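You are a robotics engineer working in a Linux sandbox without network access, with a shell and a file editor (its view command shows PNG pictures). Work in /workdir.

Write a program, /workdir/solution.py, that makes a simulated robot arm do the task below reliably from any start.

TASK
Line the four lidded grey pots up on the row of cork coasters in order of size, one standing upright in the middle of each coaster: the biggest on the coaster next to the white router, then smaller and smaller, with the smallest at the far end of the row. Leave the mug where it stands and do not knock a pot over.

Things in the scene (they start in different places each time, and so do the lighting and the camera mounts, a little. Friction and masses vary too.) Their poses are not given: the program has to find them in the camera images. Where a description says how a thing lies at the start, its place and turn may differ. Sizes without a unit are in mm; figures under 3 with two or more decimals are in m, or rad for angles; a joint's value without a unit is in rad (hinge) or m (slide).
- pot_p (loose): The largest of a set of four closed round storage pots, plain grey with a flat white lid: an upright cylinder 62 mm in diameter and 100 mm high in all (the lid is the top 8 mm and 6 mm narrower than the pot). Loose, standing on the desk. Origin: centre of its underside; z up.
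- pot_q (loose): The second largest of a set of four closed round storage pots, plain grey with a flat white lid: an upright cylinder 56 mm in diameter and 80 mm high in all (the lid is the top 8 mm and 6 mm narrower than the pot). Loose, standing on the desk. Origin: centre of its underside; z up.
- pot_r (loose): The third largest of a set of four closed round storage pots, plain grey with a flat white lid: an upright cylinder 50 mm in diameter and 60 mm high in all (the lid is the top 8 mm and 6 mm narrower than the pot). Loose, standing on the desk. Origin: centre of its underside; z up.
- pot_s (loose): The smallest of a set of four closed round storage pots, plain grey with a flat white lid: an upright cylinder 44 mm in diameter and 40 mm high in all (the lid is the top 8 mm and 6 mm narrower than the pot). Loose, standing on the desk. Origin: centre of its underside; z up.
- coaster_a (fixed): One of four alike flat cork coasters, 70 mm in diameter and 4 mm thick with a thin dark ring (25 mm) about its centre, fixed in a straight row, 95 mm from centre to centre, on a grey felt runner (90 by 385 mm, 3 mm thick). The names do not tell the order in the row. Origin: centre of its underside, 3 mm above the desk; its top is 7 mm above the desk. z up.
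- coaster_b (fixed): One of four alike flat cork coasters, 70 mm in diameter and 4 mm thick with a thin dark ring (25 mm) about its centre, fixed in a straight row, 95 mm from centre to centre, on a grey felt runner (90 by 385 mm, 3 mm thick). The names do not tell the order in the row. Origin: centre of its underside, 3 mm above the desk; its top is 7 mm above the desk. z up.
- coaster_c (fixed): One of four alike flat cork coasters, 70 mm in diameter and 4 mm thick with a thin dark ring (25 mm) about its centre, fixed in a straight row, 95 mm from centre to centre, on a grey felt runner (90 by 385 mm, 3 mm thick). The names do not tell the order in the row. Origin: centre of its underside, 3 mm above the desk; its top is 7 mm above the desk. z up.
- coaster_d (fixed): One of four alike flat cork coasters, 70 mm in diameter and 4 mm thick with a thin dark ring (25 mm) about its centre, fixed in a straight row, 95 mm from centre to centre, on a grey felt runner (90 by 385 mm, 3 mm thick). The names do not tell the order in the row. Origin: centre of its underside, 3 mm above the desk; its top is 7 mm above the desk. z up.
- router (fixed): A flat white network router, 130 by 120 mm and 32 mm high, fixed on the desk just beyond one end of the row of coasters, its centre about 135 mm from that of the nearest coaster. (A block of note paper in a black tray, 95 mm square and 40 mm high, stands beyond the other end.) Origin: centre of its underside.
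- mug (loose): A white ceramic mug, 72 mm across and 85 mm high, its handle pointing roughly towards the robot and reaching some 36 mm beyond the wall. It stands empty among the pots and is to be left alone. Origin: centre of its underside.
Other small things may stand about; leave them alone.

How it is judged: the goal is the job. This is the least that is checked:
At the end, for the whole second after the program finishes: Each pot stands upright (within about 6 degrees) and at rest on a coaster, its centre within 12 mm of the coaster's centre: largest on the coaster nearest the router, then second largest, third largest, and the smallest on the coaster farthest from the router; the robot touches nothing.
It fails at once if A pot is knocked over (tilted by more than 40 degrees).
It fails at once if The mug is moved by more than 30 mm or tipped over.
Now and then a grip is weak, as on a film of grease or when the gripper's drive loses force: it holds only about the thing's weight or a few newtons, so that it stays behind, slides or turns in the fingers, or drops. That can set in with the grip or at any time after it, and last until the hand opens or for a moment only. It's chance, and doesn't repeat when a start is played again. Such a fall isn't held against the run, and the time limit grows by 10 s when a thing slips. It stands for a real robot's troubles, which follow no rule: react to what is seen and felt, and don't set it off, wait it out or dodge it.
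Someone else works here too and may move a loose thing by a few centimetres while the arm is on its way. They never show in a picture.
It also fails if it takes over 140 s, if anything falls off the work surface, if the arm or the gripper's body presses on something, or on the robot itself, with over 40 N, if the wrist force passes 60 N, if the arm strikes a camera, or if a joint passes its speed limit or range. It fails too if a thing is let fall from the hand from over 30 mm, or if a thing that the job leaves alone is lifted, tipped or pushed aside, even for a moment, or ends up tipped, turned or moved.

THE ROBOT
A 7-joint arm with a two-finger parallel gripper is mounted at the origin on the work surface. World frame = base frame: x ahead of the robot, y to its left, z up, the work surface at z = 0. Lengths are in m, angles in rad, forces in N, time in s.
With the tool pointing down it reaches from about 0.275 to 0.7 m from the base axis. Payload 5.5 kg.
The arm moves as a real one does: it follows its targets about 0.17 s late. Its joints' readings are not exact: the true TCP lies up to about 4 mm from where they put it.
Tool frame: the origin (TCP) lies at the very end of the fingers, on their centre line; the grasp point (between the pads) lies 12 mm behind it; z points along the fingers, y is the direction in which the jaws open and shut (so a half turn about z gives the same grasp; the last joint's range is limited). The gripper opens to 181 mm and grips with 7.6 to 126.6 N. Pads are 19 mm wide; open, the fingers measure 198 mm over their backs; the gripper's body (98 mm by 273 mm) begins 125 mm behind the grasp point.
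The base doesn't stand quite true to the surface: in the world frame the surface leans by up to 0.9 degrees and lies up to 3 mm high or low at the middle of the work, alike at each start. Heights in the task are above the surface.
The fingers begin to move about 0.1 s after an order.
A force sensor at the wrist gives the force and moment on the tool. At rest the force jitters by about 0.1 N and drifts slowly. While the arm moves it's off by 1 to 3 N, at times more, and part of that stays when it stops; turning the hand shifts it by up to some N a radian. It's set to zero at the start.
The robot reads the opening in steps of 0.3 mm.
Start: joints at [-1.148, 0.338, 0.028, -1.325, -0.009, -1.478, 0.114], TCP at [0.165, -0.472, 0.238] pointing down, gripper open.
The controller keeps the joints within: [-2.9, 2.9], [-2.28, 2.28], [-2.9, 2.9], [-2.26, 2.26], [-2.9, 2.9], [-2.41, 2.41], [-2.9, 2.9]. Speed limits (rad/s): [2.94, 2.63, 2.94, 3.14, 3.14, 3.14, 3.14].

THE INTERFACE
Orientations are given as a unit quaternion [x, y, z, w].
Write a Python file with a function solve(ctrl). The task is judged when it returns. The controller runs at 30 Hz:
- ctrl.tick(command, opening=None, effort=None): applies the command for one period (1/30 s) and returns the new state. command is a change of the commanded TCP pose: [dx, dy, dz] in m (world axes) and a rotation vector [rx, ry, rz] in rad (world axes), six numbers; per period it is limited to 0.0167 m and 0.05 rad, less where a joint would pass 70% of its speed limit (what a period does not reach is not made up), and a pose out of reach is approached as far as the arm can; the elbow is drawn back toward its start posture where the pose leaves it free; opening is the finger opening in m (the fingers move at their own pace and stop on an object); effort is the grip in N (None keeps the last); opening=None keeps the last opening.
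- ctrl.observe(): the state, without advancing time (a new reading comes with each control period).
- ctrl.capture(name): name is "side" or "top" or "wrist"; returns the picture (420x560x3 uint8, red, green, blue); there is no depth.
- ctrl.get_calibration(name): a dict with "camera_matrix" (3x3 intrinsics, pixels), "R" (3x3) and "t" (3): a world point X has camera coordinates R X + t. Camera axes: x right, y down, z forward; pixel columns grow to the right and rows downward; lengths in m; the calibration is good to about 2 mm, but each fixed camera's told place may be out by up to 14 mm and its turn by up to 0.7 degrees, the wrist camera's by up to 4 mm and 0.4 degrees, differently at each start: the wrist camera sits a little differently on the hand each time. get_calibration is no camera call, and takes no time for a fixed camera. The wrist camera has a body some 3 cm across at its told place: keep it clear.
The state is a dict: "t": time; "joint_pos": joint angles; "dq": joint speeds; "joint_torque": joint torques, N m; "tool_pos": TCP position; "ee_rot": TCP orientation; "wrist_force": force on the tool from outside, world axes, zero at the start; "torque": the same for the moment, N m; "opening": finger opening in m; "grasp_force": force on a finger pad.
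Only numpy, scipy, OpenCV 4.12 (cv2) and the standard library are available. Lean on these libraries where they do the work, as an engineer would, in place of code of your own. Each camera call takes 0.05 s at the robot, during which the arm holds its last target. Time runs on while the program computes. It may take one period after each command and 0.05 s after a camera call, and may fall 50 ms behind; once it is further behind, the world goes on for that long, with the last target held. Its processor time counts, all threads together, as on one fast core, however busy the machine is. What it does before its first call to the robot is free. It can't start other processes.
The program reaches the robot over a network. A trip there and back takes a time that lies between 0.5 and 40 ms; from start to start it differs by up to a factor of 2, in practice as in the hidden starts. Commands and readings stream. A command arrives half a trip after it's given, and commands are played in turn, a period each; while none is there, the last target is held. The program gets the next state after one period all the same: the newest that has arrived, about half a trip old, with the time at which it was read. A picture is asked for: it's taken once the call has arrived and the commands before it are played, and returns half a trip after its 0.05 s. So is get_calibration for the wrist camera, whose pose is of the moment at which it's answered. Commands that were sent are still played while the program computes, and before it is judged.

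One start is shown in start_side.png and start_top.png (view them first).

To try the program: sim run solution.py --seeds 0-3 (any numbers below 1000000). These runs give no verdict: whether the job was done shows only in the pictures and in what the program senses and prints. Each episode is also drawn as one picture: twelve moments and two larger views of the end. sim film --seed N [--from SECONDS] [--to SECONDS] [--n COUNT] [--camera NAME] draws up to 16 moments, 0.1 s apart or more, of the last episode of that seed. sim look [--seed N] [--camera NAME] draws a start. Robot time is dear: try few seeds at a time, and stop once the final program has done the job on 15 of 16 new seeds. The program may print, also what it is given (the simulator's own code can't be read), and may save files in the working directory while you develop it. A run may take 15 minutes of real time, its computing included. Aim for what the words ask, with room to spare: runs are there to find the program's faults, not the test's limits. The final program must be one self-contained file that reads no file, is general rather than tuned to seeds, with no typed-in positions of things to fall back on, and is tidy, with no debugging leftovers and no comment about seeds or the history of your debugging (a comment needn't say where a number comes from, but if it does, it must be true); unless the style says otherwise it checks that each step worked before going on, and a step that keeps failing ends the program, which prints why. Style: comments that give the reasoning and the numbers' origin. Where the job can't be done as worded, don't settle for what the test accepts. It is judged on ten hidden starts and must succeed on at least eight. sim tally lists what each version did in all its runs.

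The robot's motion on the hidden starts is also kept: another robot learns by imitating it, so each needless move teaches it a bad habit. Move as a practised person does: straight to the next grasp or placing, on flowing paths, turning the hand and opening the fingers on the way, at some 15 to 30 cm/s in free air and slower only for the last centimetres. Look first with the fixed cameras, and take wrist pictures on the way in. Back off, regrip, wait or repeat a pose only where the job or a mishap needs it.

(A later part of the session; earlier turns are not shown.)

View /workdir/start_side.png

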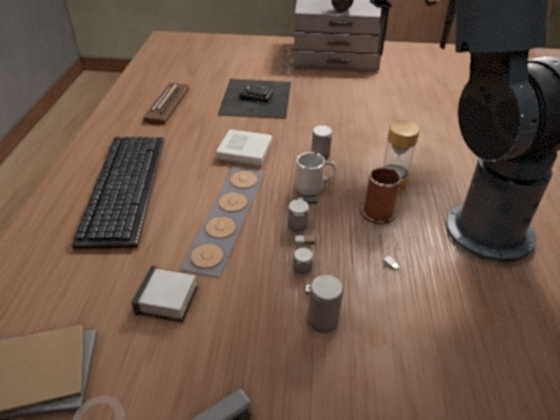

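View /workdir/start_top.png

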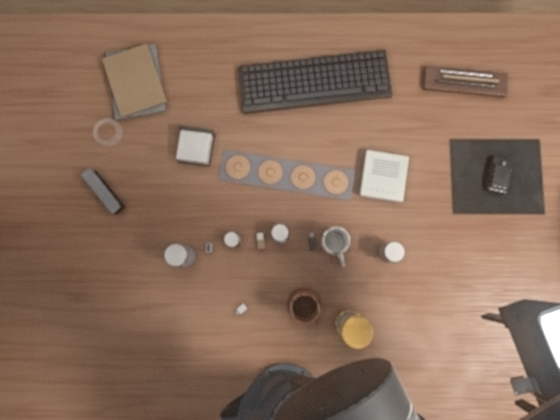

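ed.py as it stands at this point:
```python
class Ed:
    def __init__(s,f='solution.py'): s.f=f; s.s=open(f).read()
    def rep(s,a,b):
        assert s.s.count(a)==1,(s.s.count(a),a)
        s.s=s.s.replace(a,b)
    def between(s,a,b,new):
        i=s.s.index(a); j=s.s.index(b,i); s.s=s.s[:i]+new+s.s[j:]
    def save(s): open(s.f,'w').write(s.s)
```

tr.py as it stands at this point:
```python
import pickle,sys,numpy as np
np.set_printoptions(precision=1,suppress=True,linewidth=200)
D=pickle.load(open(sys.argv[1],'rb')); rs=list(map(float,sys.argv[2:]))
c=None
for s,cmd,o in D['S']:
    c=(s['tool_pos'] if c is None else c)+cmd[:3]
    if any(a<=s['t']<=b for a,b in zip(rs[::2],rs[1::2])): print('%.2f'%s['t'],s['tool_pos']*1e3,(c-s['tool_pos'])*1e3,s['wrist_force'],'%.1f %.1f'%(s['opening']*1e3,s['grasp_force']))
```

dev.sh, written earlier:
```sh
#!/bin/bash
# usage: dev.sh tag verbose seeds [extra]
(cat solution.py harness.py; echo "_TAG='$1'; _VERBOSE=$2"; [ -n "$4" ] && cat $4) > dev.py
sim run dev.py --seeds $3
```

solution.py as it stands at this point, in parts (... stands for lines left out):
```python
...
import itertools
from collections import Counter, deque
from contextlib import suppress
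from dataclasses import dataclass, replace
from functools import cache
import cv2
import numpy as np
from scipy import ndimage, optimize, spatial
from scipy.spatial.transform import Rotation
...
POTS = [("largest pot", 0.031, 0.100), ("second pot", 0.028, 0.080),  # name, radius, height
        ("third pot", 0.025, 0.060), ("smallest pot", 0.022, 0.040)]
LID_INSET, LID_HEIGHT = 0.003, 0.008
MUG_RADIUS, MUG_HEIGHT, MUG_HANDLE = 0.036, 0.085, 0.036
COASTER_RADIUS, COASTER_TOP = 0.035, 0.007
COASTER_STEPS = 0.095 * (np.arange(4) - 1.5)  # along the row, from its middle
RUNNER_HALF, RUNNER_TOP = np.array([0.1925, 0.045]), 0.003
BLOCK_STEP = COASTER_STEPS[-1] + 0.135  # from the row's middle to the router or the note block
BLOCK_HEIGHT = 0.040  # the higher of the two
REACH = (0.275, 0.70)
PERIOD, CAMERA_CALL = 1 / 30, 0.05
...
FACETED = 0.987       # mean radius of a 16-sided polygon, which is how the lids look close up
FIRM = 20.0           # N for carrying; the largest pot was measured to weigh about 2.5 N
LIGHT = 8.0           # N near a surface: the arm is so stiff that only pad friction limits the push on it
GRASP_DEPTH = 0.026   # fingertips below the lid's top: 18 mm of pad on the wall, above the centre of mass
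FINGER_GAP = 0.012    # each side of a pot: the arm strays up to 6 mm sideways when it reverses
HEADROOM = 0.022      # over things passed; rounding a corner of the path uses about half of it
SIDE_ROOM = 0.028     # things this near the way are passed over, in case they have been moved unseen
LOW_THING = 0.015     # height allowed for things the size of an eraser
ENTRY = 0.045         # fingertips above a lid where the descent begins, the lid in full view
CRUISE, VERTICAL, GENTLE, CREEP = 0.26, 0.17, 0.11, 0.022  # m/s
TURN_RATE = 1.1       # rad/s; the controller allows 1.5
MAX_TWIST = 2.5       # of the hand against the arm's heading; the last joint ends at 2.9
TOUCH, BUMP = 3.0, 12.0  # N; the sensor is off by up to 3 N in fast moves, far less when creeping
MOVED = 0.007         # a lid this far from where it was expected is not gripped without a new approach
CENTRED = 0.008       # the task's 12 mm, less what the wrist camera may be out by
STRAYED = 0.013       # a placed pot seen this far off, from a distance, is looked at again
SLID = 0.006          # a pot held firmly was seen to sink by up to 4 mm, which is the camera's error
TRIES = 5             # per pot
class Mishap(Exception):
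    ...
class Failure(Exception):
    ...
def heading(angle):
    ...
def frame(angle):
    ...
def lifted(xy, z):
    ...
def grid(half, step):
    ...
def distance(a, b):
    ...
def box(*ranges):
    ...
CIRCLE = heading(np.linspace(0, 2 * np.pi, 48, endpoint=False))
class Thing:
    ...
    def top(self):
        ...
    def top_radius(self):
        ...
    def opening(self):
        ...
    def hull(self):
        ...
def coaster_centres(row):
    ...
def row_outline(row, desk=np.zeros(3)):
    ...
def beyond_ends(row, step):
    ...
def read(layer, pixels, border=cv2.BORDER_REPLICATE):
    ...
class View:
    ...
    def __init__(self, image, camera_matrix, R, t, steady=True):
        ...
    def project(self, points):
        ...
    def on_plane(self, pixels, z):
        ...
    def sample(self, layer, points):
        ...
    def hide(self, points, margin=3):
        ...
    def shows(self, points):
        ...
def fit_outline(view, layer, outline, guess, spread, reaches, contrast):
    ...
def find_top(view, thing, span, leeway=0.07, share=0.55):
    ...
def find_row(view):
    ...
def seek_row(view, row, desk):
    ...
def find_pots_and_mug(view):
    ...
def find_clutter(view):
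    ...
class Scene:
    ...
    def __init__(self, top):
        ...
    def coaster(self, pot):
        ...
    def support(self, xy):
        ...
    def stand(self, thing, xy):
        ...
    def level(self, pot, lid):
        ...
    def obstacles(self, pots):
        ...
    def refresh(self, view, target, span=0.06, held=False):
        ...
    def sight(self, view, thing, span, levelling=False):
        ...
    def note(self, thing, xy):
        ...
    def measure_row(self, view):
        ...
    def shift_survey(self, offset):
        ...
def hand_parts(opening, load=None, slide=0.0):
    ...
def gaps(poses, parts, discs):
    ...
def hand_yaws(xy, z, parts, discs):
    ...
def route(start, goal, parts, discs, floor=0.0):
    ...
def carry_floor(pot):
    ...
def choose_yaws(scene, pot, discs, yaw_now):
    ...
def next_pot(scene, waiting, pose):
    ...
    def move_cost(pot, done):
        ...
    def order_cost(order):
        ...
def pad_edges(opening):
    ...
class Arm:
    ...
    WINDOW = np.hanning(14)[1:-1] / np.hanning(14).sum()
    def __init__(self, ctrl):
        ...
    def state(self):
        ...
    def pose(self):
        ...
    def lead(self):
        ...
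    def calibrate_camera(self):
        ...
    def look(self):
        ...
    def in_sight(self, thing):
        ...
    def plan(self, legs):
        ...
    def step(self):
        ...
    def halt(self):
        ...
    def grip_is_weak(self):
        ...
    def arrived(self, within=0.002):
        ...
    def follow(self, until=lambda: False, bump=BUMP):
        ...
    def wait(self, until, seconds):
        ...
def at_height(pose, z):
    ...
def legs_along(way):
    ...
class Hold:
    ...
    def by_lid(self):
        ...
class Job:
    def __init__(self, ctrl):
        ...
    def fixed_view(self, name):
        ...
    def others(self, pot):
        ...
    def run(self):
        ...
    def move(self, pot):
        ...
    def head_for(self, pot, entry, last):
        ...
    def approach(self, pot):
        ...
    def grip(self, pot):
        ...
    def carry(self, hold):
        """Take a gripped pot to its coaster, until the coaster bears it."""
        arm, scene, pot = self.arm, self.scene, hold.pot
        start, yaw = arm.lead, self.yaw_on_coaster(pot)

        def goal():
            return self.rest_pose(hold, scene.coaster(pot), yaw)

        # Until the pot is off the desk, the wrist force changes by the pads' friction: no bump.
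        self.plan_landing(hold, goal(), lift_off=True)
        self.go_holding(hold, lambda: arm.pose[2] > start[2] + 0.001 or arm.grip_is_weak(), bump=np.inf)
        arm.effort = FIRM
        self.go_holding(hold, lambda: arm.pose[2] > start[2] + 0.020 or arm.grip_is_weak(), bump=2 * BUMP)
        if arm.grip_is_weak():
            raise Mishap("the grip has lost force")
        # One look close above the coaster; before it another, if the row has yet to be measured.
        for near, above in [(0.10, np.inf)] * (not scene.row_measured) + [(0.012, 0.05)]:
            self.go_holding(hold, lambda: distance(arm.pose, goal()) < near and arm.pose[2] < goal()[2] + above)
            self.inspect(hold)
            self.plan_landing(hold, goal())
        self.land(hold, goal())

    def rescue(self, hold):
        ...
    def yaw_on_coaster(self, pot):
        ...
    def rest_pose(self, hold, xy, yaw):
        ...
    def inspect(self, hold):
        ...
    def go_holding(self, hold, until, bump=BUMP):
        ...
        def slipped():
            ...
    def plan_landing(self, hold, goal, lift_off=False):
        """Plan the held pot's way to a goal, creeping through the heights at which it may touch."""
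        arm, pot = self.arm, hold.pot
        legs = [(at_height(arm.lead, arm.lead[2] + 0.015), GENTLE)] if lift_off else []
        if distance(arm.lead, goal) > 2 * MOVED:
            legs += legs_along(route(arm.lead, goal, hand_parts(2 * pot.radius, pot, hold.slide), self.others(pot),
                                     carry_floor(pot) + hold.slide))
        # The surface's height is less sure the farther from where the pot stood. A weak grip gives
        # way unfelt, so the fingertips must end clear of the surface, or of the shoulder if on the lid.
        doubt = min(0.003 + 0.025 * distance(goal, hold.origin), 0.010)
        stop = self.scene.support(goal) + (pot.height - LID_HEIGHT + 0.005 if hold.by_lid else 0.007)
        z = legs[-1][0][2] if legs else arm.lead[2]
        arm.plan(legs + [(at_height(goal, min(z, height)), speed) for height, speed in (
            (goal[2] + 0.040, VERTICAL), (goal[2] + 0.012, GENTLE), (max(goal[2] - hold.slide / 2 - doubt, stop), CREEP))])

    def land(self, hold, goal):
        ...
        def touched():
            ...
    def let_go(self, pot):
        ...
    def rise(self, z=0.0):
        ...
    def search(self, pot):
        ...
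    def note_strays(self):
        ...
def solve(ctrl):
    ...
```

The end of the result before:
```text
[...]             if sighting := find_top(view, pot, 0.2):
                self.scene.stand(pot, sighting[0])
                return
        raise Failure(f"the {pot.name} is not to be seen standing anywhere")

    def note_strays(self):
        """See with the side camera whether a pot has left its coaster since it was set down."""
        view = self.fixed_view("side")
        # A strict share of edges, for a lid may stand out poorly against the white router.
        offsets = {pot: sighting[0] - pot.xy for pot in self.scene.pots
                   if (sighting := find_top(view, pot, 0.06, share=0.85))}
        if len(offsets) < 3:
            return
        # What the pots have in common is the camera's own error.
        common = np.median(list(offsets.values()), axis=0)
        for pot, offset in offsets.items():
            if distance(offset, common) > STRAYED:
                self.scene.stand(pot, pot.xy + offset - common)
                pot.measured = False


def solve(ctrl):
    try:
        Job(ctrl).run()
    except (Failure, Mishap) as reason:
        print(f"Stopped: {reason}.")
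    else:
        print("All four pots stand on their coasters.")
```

```bash
cd /workdir; python3 - <<'E'
from ed import Ed
e=Ed(); rep,between=e.rep,e.between
rep("        if distance(arm.lead, goal) > 2 * MOVED:","        if lift_off or distance(arm.lead, goal) > 2 * MOVED:")
rep("start[2] + 0.020 or arm.grip","start[2] + 0.015 or arm.grip")
e.save()
E
cat > inj.py <<'E'
_st=dict(n=0,drop=0,k=0,late=False)
carry_floor=lambda pot: pot.height-GRASP_DEPTH+0.026
_c=Job.carry
def _carry(self,hold):
    _st['n']+=1; _st['hold']=hold; _st['job']=self
    if _st['n']==1: hold.offset+=0.011
    return _c(self,hold)
Job.carry=_carry
def _tamper(s,cmd,o,e):
    if o==0 and 'hold' in _st and _st['n']>2 and _st['drop']<2:
        h=_st['hold']; p=s.c.observe()['tool_pos']
        if _st['k'] or (distance(p,h.origin)>0.07 and distance(p,_st['job'].scene.coaster(h.pot))>0.06 and p[2]-h.hang<0.027 and s.c.observe()['grasp_force']>15):
            _st['k']+=1
            if _st['k']==1: _log('INJECT drop',h.pot.name,p)
            if _st['k']>5: _st['k']=0; _st['drop']+=1
            return cmd,h.width+0.006,e
    return cmd,o,e
_h=Job.head_for
def _head(self,pot,entry,last):
    if last<0 and _st['n']==2 and not _st['late']:
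        _st['late']=True; _log('INJECT late'); pot.xy=pot.xy+[0.022,0.01]
    return _h(self,pot,entry,last)
Job.head_for=_head
E
./dev.sh e 1 10,17 inj.py | grep -v 'level\|goal' | cut -c1-120
```

```text
seed 10: stopped at 9.74 s: the force at the wrist passed 60 N (9.74 s, 0.23 s of it while the program computed)
  peaks (forces smoothed over 0.04 s; joint_speed as a share of its limit): {'wrist_N': 71.62, 'joint_speed': 0.22}
  printed:
    5.2 s, largest pot: it stands 9 mm off its coaster's centre
    data/r_e_27406.pkl
    0.33 approach largest pot
    1.18    refresh True [ 373.4 -419.5] row [ 555.7 -115.  1545. ] False mug [360.5 327. ] 10000
    1.77    refresh True [ 374.  -420.6] row [ 555.5 -113.5 1551.1] True mug [360.4 328.5] 10000
    1.77 grip largest pot
    2.29    refresh True [ 372.9 -420.6] row [ 555.5 -113.5 1551.1] True mug [360.4 328.5] 10000
    2.56 carry
    4.14    refresh False [ 543.2 -255.2] row [ 555.5 -113.5 1551.1] True mug [360.4 328.5] 10000
    4.14 land
    4.94 let_go largest pot
    5.19    refresh True [ 548.5 -248.1] row [ 555.7 -113.  1554.4] True mug [360.6 329. ] 10000
    5.19 grip largest pot
    5.28    refresh True [ 548.4 -248.1] row [ 555.5 -113.  1555.6] True mug [360.3 329. ] 10000
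    5.55 carry
    6.10    refresh False [ 546.  -250.4] row [ 555.6 -113.  1556.4] True mug [360.5 329. ] 10000
    6.10 land
    7.30 let_go largest pot
    7.55    refresh True [ 553.3 -256.9] row [ 555.4 -113.2 1556.5] True mug [360.3 328.9] 10000
    7.55 approach second pot
    9.12    refresh True [426.1 -43.2] row [ 555.4 -113.2 1556.5] True mug [360.3 328.9] 11000
    9.12 INJECT late
    9.68    refresh True [426.1 -42.7] row [ 557.1 -110.7 1556. ] True mug [362.  331.3] 11000
seed 17: ran (30.22 s, 0.39 s of it while the program computed)
  peaks (forces smoothed over 0.04 s; joint_speed as a share of its limit): {'wrist_N': 39.18, 'joint_speed': 0.26}
  printed:
    6.6 s, third pot: it stands 10 mm off its coaster's centre
    9.4 s, third pot: the hand bumped into something
    All four pots stand on their coasters.
    data/r_e_13154.pkl
    0.42 approach third pot
    1.88    refresh True [ 460.5 -247.3] row [ 579.8   51.  1616.4] False mug [444.2 193.5] 01100
    2.50    refresh True [ 459.5 -247.9] row [ 579.8   51.  1616.4] False mug [444.2 193.5] 01100
    2.50 grip third pot
    3.02    refresh True [ 459.5 -247.9] row [ 579.8   51.  1616.4] False mug [444.2 193.5] 01100
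    3.28 carry
    4.93    refresh False [544.3  12.9] row [ 580.2   54.4 1618.4] True mug [444.6 196.8] 01100
    5.42    refresh False [571.7 103.7] row [ 580.4   54.8 1619.3] True mug [444.8 197.2] 01100
    5.42 land
    6.33 let_go third pot
    6.58    refresh True [575.8 111.8] row [ 580.7   54.5 1617.1] True mug [445. 197.] 01100
    6.58 grip third pot
    6.66    refresh True [575.7 112. ] row [ 580.6   54.3 1616.1] True mug [445.  196.8] 01100
    6.92 carry
    8.22 rescue
    8.62    refresh False [579.5  99.1] row [ 580.7   54.3 1615.8] True mug [445.  196.7] 01100
    8.62 land
    9.07    refresh False [578.9  96.4] row [ 580.7   54.3 1615.7] True mug [445.1 196.7] 01100
    9.07 land
    9.17 let_go third pot
    9.42    refresh True [578.3  96.9] row [ 580.7   54.2 1615.9] True mug [445.1 196.6] 01100
    9.42 approach smallest pot
    10.94    refresh True [385.2 268.2] row [ 580.7   54.2 1615.9] True mug [441.5 200.4] 01111
    10.94 INJECT late
    12.06    refresh True [386.2 267.4] row [ 579.2   56.3 1617.2] True mug [442.4 199.7] 01111
    12.18    refresh True [386.3 267. ] row [ 579.    56.2 1617.7] True mug [442.3 199.7] 01111
    13.33    refresh True [386.2 267. ] row [ 578.7   56.1 1617.9] True mug [442.1 199.7] 01111
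    13.33 grip smallest pot
    13.82    refresh True [386.2 267.1] row [ 578.7   56.1 1617.9] True mug [442.2 199.5] 01111
    14.08 carry
    16.03    refresh False [560.6 201. ] row [ 580.5   55.3 1615.9] True mug [442.2 199.5] 01111
    16.03 land
    16.43 let_go smallest pot
    16.68    refresh True [574.6 200.4] row [ 580.6   54.5 1615.9] True mug [442.2 199.5] 01111
    16.68 approach second pot
    19.26    refresh True [ 363.7 -354. ] row [ 580.6   54.5 1615.9] True mug [442.2 199.5] 01111
    19.81    refresh True [ 363.2 -355.1] row [ 580.6   54.5 1615.9] True mug [442.2 199.5] 01111
    19.81 grip second pot
    20.29    refresh True [ 363.3 -355.3] row [ 580.6   54.5 1615.9] True mug [442.2 199.5] 01111
    20.56 carry
    22.78    refresh False [578.   -1.6] row [ 580.6   54.5 1615.9] True mug [442.2 199.5] 01111
    22.78 land
    23.42 let_go second pot
    23.67    refresh True [586.5   6.5] row [ 580.7   54.  1616. ] True mug [442.2 199.5] 01111
    23.67 approach largest pot
    24.62    refresh True [423.4 -27.4] row [ 580.7   54.  1616. ] True mug [442.2 199.5] 11111
    25.18    refresh True [422.8 -27.5] row [ 580.1   54.  1616.9] True mug [442.2 199.5] 11111
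    25.18 grip largest pot
    25.66    refresh True [422.9 -27.7] row [ 580.2   53.9 1618.5] True mug [442.2 199.5] 11111
    25.93 carry
    27.24    refresh False [577.9 -84. ] row [ 580.4   53.2 1619. ] True mug [442.2 199.5] 11111
    27.24 land
    27.91 let_go largest pot
    28.16    refresh True [590.5 -89.1] row [ 580.3   53.1 1618.7] True mug [442.2 199.5] 11111
    28.16 rise
    28.85 strays [] [3.3 0.1] [4.  0.8] [ 0.3 -3.6] [1.1 5. ]
seed 10 drawn, picture: /workdir/pics/film_36_10.png
seed 17 drawn, picture: /workdir/pics/film_36_17.png
2 run
```

```bash
cd /workdir; python3 tr.py data/r_e_27406.pkl 9.1 9.8; python3 tr.py data/r_e_13154.pkl 6.9 9.3; python3 -c "
import pickle
D=pickle.load(open('data/r_e_13154.pkl','rb')); print(*[e for e in D['ev'] if 6.5<float(e.split()[0])<9.5],sep='\n')"
```

```text
9.15 [439.  -57.2 126.2] [-12.2  12.4 -13.2] [-0.3  2.9  0.8] 80.0 0.0
9.18 [436.6 -53.3 124.9] [-10.1   9.7 -15.1] [-0.4  0.9  0. ] 80.0 0.0
9.22 [435.  -50.4 123.3] [ -7.9   7.6 -16.2] [-0.7  0.9  0.4] 80.0 0.0
9.25 [434.  -48.1 121.2] [ -5.4   6.2 -16.4] [-0.3  0.2  1.2] 80.0 0.0
9.28 [433.1 -46.5 118.9] [ -2.2   5.6 -15.8] [-0.7  0.7 -0.8] 80.0 0.0
9.32 [432.5 -45.3 116.6] [  1.3   5.7 -15.2] [-1.  -0.4 -1.8] 80.0 0.0
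9.35 [432.4 -44.3 114.5] [  4.7   6.2 -14.6] [-1.  -0.7 -0.9] 80.0 0.0
9.38 [432.9 -43.5 112.3] [  7.4   6.8 -14.6] [-1.8 -1.3  0.1] 80.0 0.0
9.42 [433.9 -42.5 109.9] [  9.3   7.1 -15.1] [ 0.  -1.1  2. ] 80.0 0.0
9.45 [434.6 -41.4 106.8] [ 10.8   7.  -15.6] [-0.  -0.6 -0. ] 80.0 0.0
9.48 [435.1 -40.3 103.3] [ 11.9   6.6 -16.1] [-0.8 -2.4 -0.6] 80.0 0.0
9.52 [435.7 -39.3  99.4] [ 12.    5.9 -16.5] [-2.1 -0.3  0.4] 80.0 0.0
9.55 [437.  -38.4  95.6] [ 11.    5.1 -17. ] [-1.6  0.6 -0.1] 80.0 0.0
9.58 [438.9 -37.4  91.7] [  9.1   4.1 -17.4] [-0.6 -0.3 -0.2] 80.0 0.0
9.62 [441.  -36.5  87.8] [  7.1   3.2 -17.5] [-1.5  0.2 -0.2] 80.0 0.0
9.71 [447.3 -34.2  78.7] [-2.1 -0.8  2.9] [ 0.5 -0.1 -1.1] 80.0 0.0
6.92 [575.9 111.4  38.8] [-0. -0. -0.] [ 0.2  0.1 -0.5] 49.9 8.0
6.96 [575.9 111.4  38.8] [ 0.  0. -0.] [ 0.1  0.1 -0.8] 49.9 8.0
6.99 [575.8 111.3  38.8] [0.1 0.1 0.1] [-0.1  0.  -1.3] 49.9 8.0
7.03 [575.8 111.3  38.9] [0.1 0.2 0.5] [-0.1 -0.1 -1.4] 49.9 8.0
7.06 [575.9 111.2  38.9] [0.  0.2 1.2] [ 0.4  0.3 -1.2] 49.9 8.0
7.09 [575.7 111.1  39.1] [0.2 0.3 2.4] [-0.3 -0.1 -1.4] 49.9 8.0
7.12 [575.5 111.   39.3] [0.4 0.4 4. ] [-0.2  0.  -1.4] 49.9 8.0
7.16 [575.4 110.9  39.6] [0.6 0.2 6.1] [ 0.   0.1 -1.5] 49.9 8.0
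7.19 [575.1 110.9  39.9] [ 1.  -0.3  8.4] [-0.4 -0.3 -1. ] 49.9 8.0
7.22 [574.8 110.7  40.5] [ 1.6 -1.1 10.4] [-0.3  0.2 -0.8] 49.6 20.0
7.26 [574.4 110.5  41.1] [ 2.4 -2.2 11.8] [-0.6 -0.2 -1.3] 49.6 20.0
7.29 [574.1 110.4  42.1] [ 3.1 -3.6 12.1] [-0.2  0.6 -2.2] 49.6 20.0
7.33 [574.  110.3  43.6] [ 3.6 -5.  11.1] [ 0.1  1.4 -2.2] 49.6 20.0
7.36 [574.2 110.4  45.4] [ 3.7 -6.5  8.9] [-0.1  0.4 -1.6] 49.6 20.0
7.39 [574.8 110.2  47.4] [ 3.5 -7.5  5.9] [ 0.6  1.1 -0.5] 49.6 20.0
7.42 [575.7 109.8  49.3] [ 2.9 -7.9  2.7] [-0.1  1.6 -0.7] 49.6 20.0
7.46 [576.6 108.9  50.8] [ 2.1 -7.4 -0.2] [ 0.1  0.9 -0.6] 49.6 20.0
7.49 [577.4 107.7  51.8] [ 1.3 -6.5 -2.4] [ 0.8  1.2 -0.2] 49.6 20.0
7.53 [577.8 106.3  52.1] [ 0.9 -5.1 -3.8] [ 0.4  0.6 -0.7] 49.6 20.0
7.56 [577.9 105.   52.2] [ 0.7 -3.7 -4.6] [-0.1  0.5 -2.6] 49.6 20.0
7.59 [578.1 103.7  52.2] [ 0.6 -2.5 -5.4] [ 0.  -0.3 -1.6] 49.6 20.0
7.62 [578.2 102.8  52.3] [ 0.5 -1.5 -6.2] [ 0.2  0.2 -0.7] 49.6 20.0
7.66 [578.6 102.1  52.3] [ 0.1 -0.9 -7. ] [-0.  -0.6 -0.7] 49.6 20.0
7.69 [579.6 101.9  52.3] [-0.9 -0.7 -7.7] [-0.3 -0.1 -1.2] 49.6 20.0
7.72 [580.7 101.9  52.2] [-2.  -0.7 -8.3] [-0.3 -0.8 -1.4] 49.6 20.0
7.76 [581.5 102.   51.8] [-2.8 -0.8 -8.7] [-0.   0.  -0.5] 49.6 20.0
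7.79 [582.2 102.   51.2] [-3.5 -0.8 -8.9] [ 0.3  0.3 -1. ] 49.6 20.0
7.83 [582.7 102.   50.5] [-4.  -0.8 -8.8] [ 0.5  0.5 -1.2] 49.6 20.0
7.86 [582.8 101.9  49.4] [-4.1 -0.7 -8.5] [ 1.3  0.4 -1.6] 49.6 20.0
7.89 [582.5 101.6  48. ] [-3.8 -0.4 -7.8] [ 0.9  0.4 -1.1] 49.6 20.0
7.92 [581.8 101.3  46.5] [-3.1 -0.1 -7.1] [ 0.3  1.1 -1. ] 49.6 20.0
7.96 [581.1 100.9  45. ] [-2.5  0.3 -6.3] [-0.4  0.6 -1.3] 49.6 20.0
7.99 [580.5 100.6  43.7] [-1.9  0.7 -5.6] [-0.4 -0.7 -1.4] 49.6 20.0
8.03 [580.1 100.3  42.4] [-1.4  1.  -5. ] [ 0.4 -0.5 -1.3] 49.6 20.0
8.06 [579.8 100.   41.4] [-1.1  1.2 -4.5] [ 0.2 -0.2 -0.6] 49.6 20.0
8.09 [579.7  99.7  40.4] [-1.   1.5 -4. ] [ 0.4  0.1 -1.5] 49.6 20.0
8.12 [579.6  99.5  39.6] [-0.9  1.7 -3.5] [ 0.3 -0.1 -0.9] 49.6 20.0
8.16 [579.5  99.3  38.9] [-0.8  1.9 -3.1] [-0.7  1.5 17. ] 49.6 20.0
8.19 [579.6  99.3  38.7] [-0.9  2.  -3. ] [-3.7  5.2 42.2] 49.6 20.1
8.22 [579.6  99.3  38.7] [-0. -0.  0.] [-6.6  4.4 42.3] 49.6 20.1
8.26 [579.6  99.2  38.7] [0. 0. 0.] [-5.   5.4 39.9] 49.6 20.1
8.29 [579.6  99.2  38.7] [0. 0. 0.] [-3.5  6.6 39.4] 49.6 20.1
8.32 [579.6  99.2  38.7] [0. 0. 0.] [-2.3  7.  38.7] 49.6 20.1
8.36 [579.6  99.2  38.7] [0.1 0.1 0. ] [-1.1  7.7 37.8] 49.6 20.1
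8.39 [579.6  99.2  38.7] [0.1 0.1 0. ] [-0.1  8.3 37.2] 49.6 20.1
8.43 [579.5  99.2  38.7] [ 0.1  0.1 -0. ] [ 1.2  8.6 36.9] 49.6 20.1
8.46 [579.5  99.2  38.7] [ 0.1  0.1 -0. ] [ 2.2  9.5 36.4] 49.6 20.1
8.49 [579.5  99.1  38.7] [ 0.1  0.1 -0. ] [ 3.5 10.5 35.8] 49.6 20.1
8.53 [579.5  99.1  38.7] [ 0.1  0.1 -0. ] [ 4.5 11.  35.6] 49.6 20.1
8.56 [579.5  99.1  38.8] [ 0.1  0.1 -0. ] [ 5.4 11.3 35. ] 49.6 20.1
8.65 [579.2  98.6  38.6] [0.4 0.7 0.1] [1.1 3.4 9. ] 49.9 8.0
8.68 [579.2  98.3  38.6] [0.  0.3 0.2] [ 0.2  4.6 12.7] 49.9 8.0
8.72 [579.2  98.   38.6] [-0.   0.2  0.2] [ 0.2  6.6 14.9] 49.9 8.0
8.75 [579.2  97.7  38.6] [0.  0.5 0.2] [-0.3  4.9 12.9] 49.9 8.0
8.78 [579.1  97.6  38.6] [0.  0.6 0.1] [ 0.7  4.5 11.4] 49.9 8.0
8.82 [579.1  97.5  38.6] [0.1 0.8 0.1] [ 0.8  4.5 10.9] 49.9 8.0
8.85 [579.   97.3  38.6] [0.1 0.9 0.1] [0.8 3.8 9.6] 49.9 8.0
8.88 [579.   97.1  38.6] [0.2 1.1 0.1] [0.6 3.4 8.6] 49.9 8.0
8.92 [579.   96.9  38.6] [0.2 1.3 0.1] [-0.1  2.8  7.3] 49.9 8.0
8.95 [579.   96.8  38.6] [0.2 1.5 0.1] [-0.1  2.5  5.9] 49.9 8.0
8.98 [578.9  96.6  38.6] [0.2 1.7 0.1] [0.2 1.7 4.5] 49.9 8.0
9.02 [578.9  96.4  38.7] [0.2 1.8 0.1] [0.3 1.5 3.4] 49.9 8.0
9.10 [578.9  96.2  38.6] [0.3 2.1 0.1] [0.7 1.5 5.6] 49.9 8.0
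9.13 [578.9  96.2  38.6] [0.3 2.2 0.1] [ 1.8  1.4 11.1] 49.9 8.0
9.17 [578.8  96.2  38.6] [ 0.  -0.   0.1] [ 2.5  0.5 13.5] 49.9 8.0
9.20 [578.8  96.2  38.6] [0.  0.  0.1] [ 3.2  2.2 11.8] 49.9 8.0
9.23 [578.8  96.1  38.6] [0.1 0.1 0.1] [ 2.6  3.3 12. ] 49.9 8.0
9.27 [578.7  96.1  38.6] [0.1 0.1 0.1] [ 3.5  3.1 11.5] 49.9 8.0
9.30 [578.5  95.9  38.5] [0.3 0.3 0.2] [ 0.7  0.3 -0.6] 52.2 0.0
6.58    level [575.5 112.6   1.6] [-2.9 -6.  -0.3]
6.58    refresh True [575.8 111.8] row [ 580.7   54.5 1617.1] True mug [445. 197.] 01100
6.58 grip third pot
6.66    level [575.5 112.5   1.8] [-3.8 -7.7 -0.5]
6.66    refresh True [575.7 112. ] row [ 580.6   54.3 1616.1] True mug [445.  196.8] 01100
6.92 carry
6.92    goal [  578.7   101.2    38.9 -1221.7] slide 0.0 off -0.6
8.22 rescue
8.62    refresh False [579.5  99.1] row [ 580.7   54.3 1615.8] True mug [445.  196.7] 01100
8.62    goal [  578.7   101.2    38.9 -1221.7] slide 0.0 off -0.6
8.62 land
9.07    refresh False [578.9  96.4] row [ 580.7   54.3 1615.7] True mug [445.1 196.7] 01100
9.07    goal [  578.8   101.2    38.9 -1221.7] slide 0.0 off -0.6
9.07 land
9.17 let_go third pot
9.42    level [578.2  97.2   2.3] [-4.2 -8.3 -0.5]
9.42    refresh True [578.3  96.9] row [ 580.7   54.2 1615.9] True mug [445.1 196.6] 01100
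9.42 approach smallest pot
```

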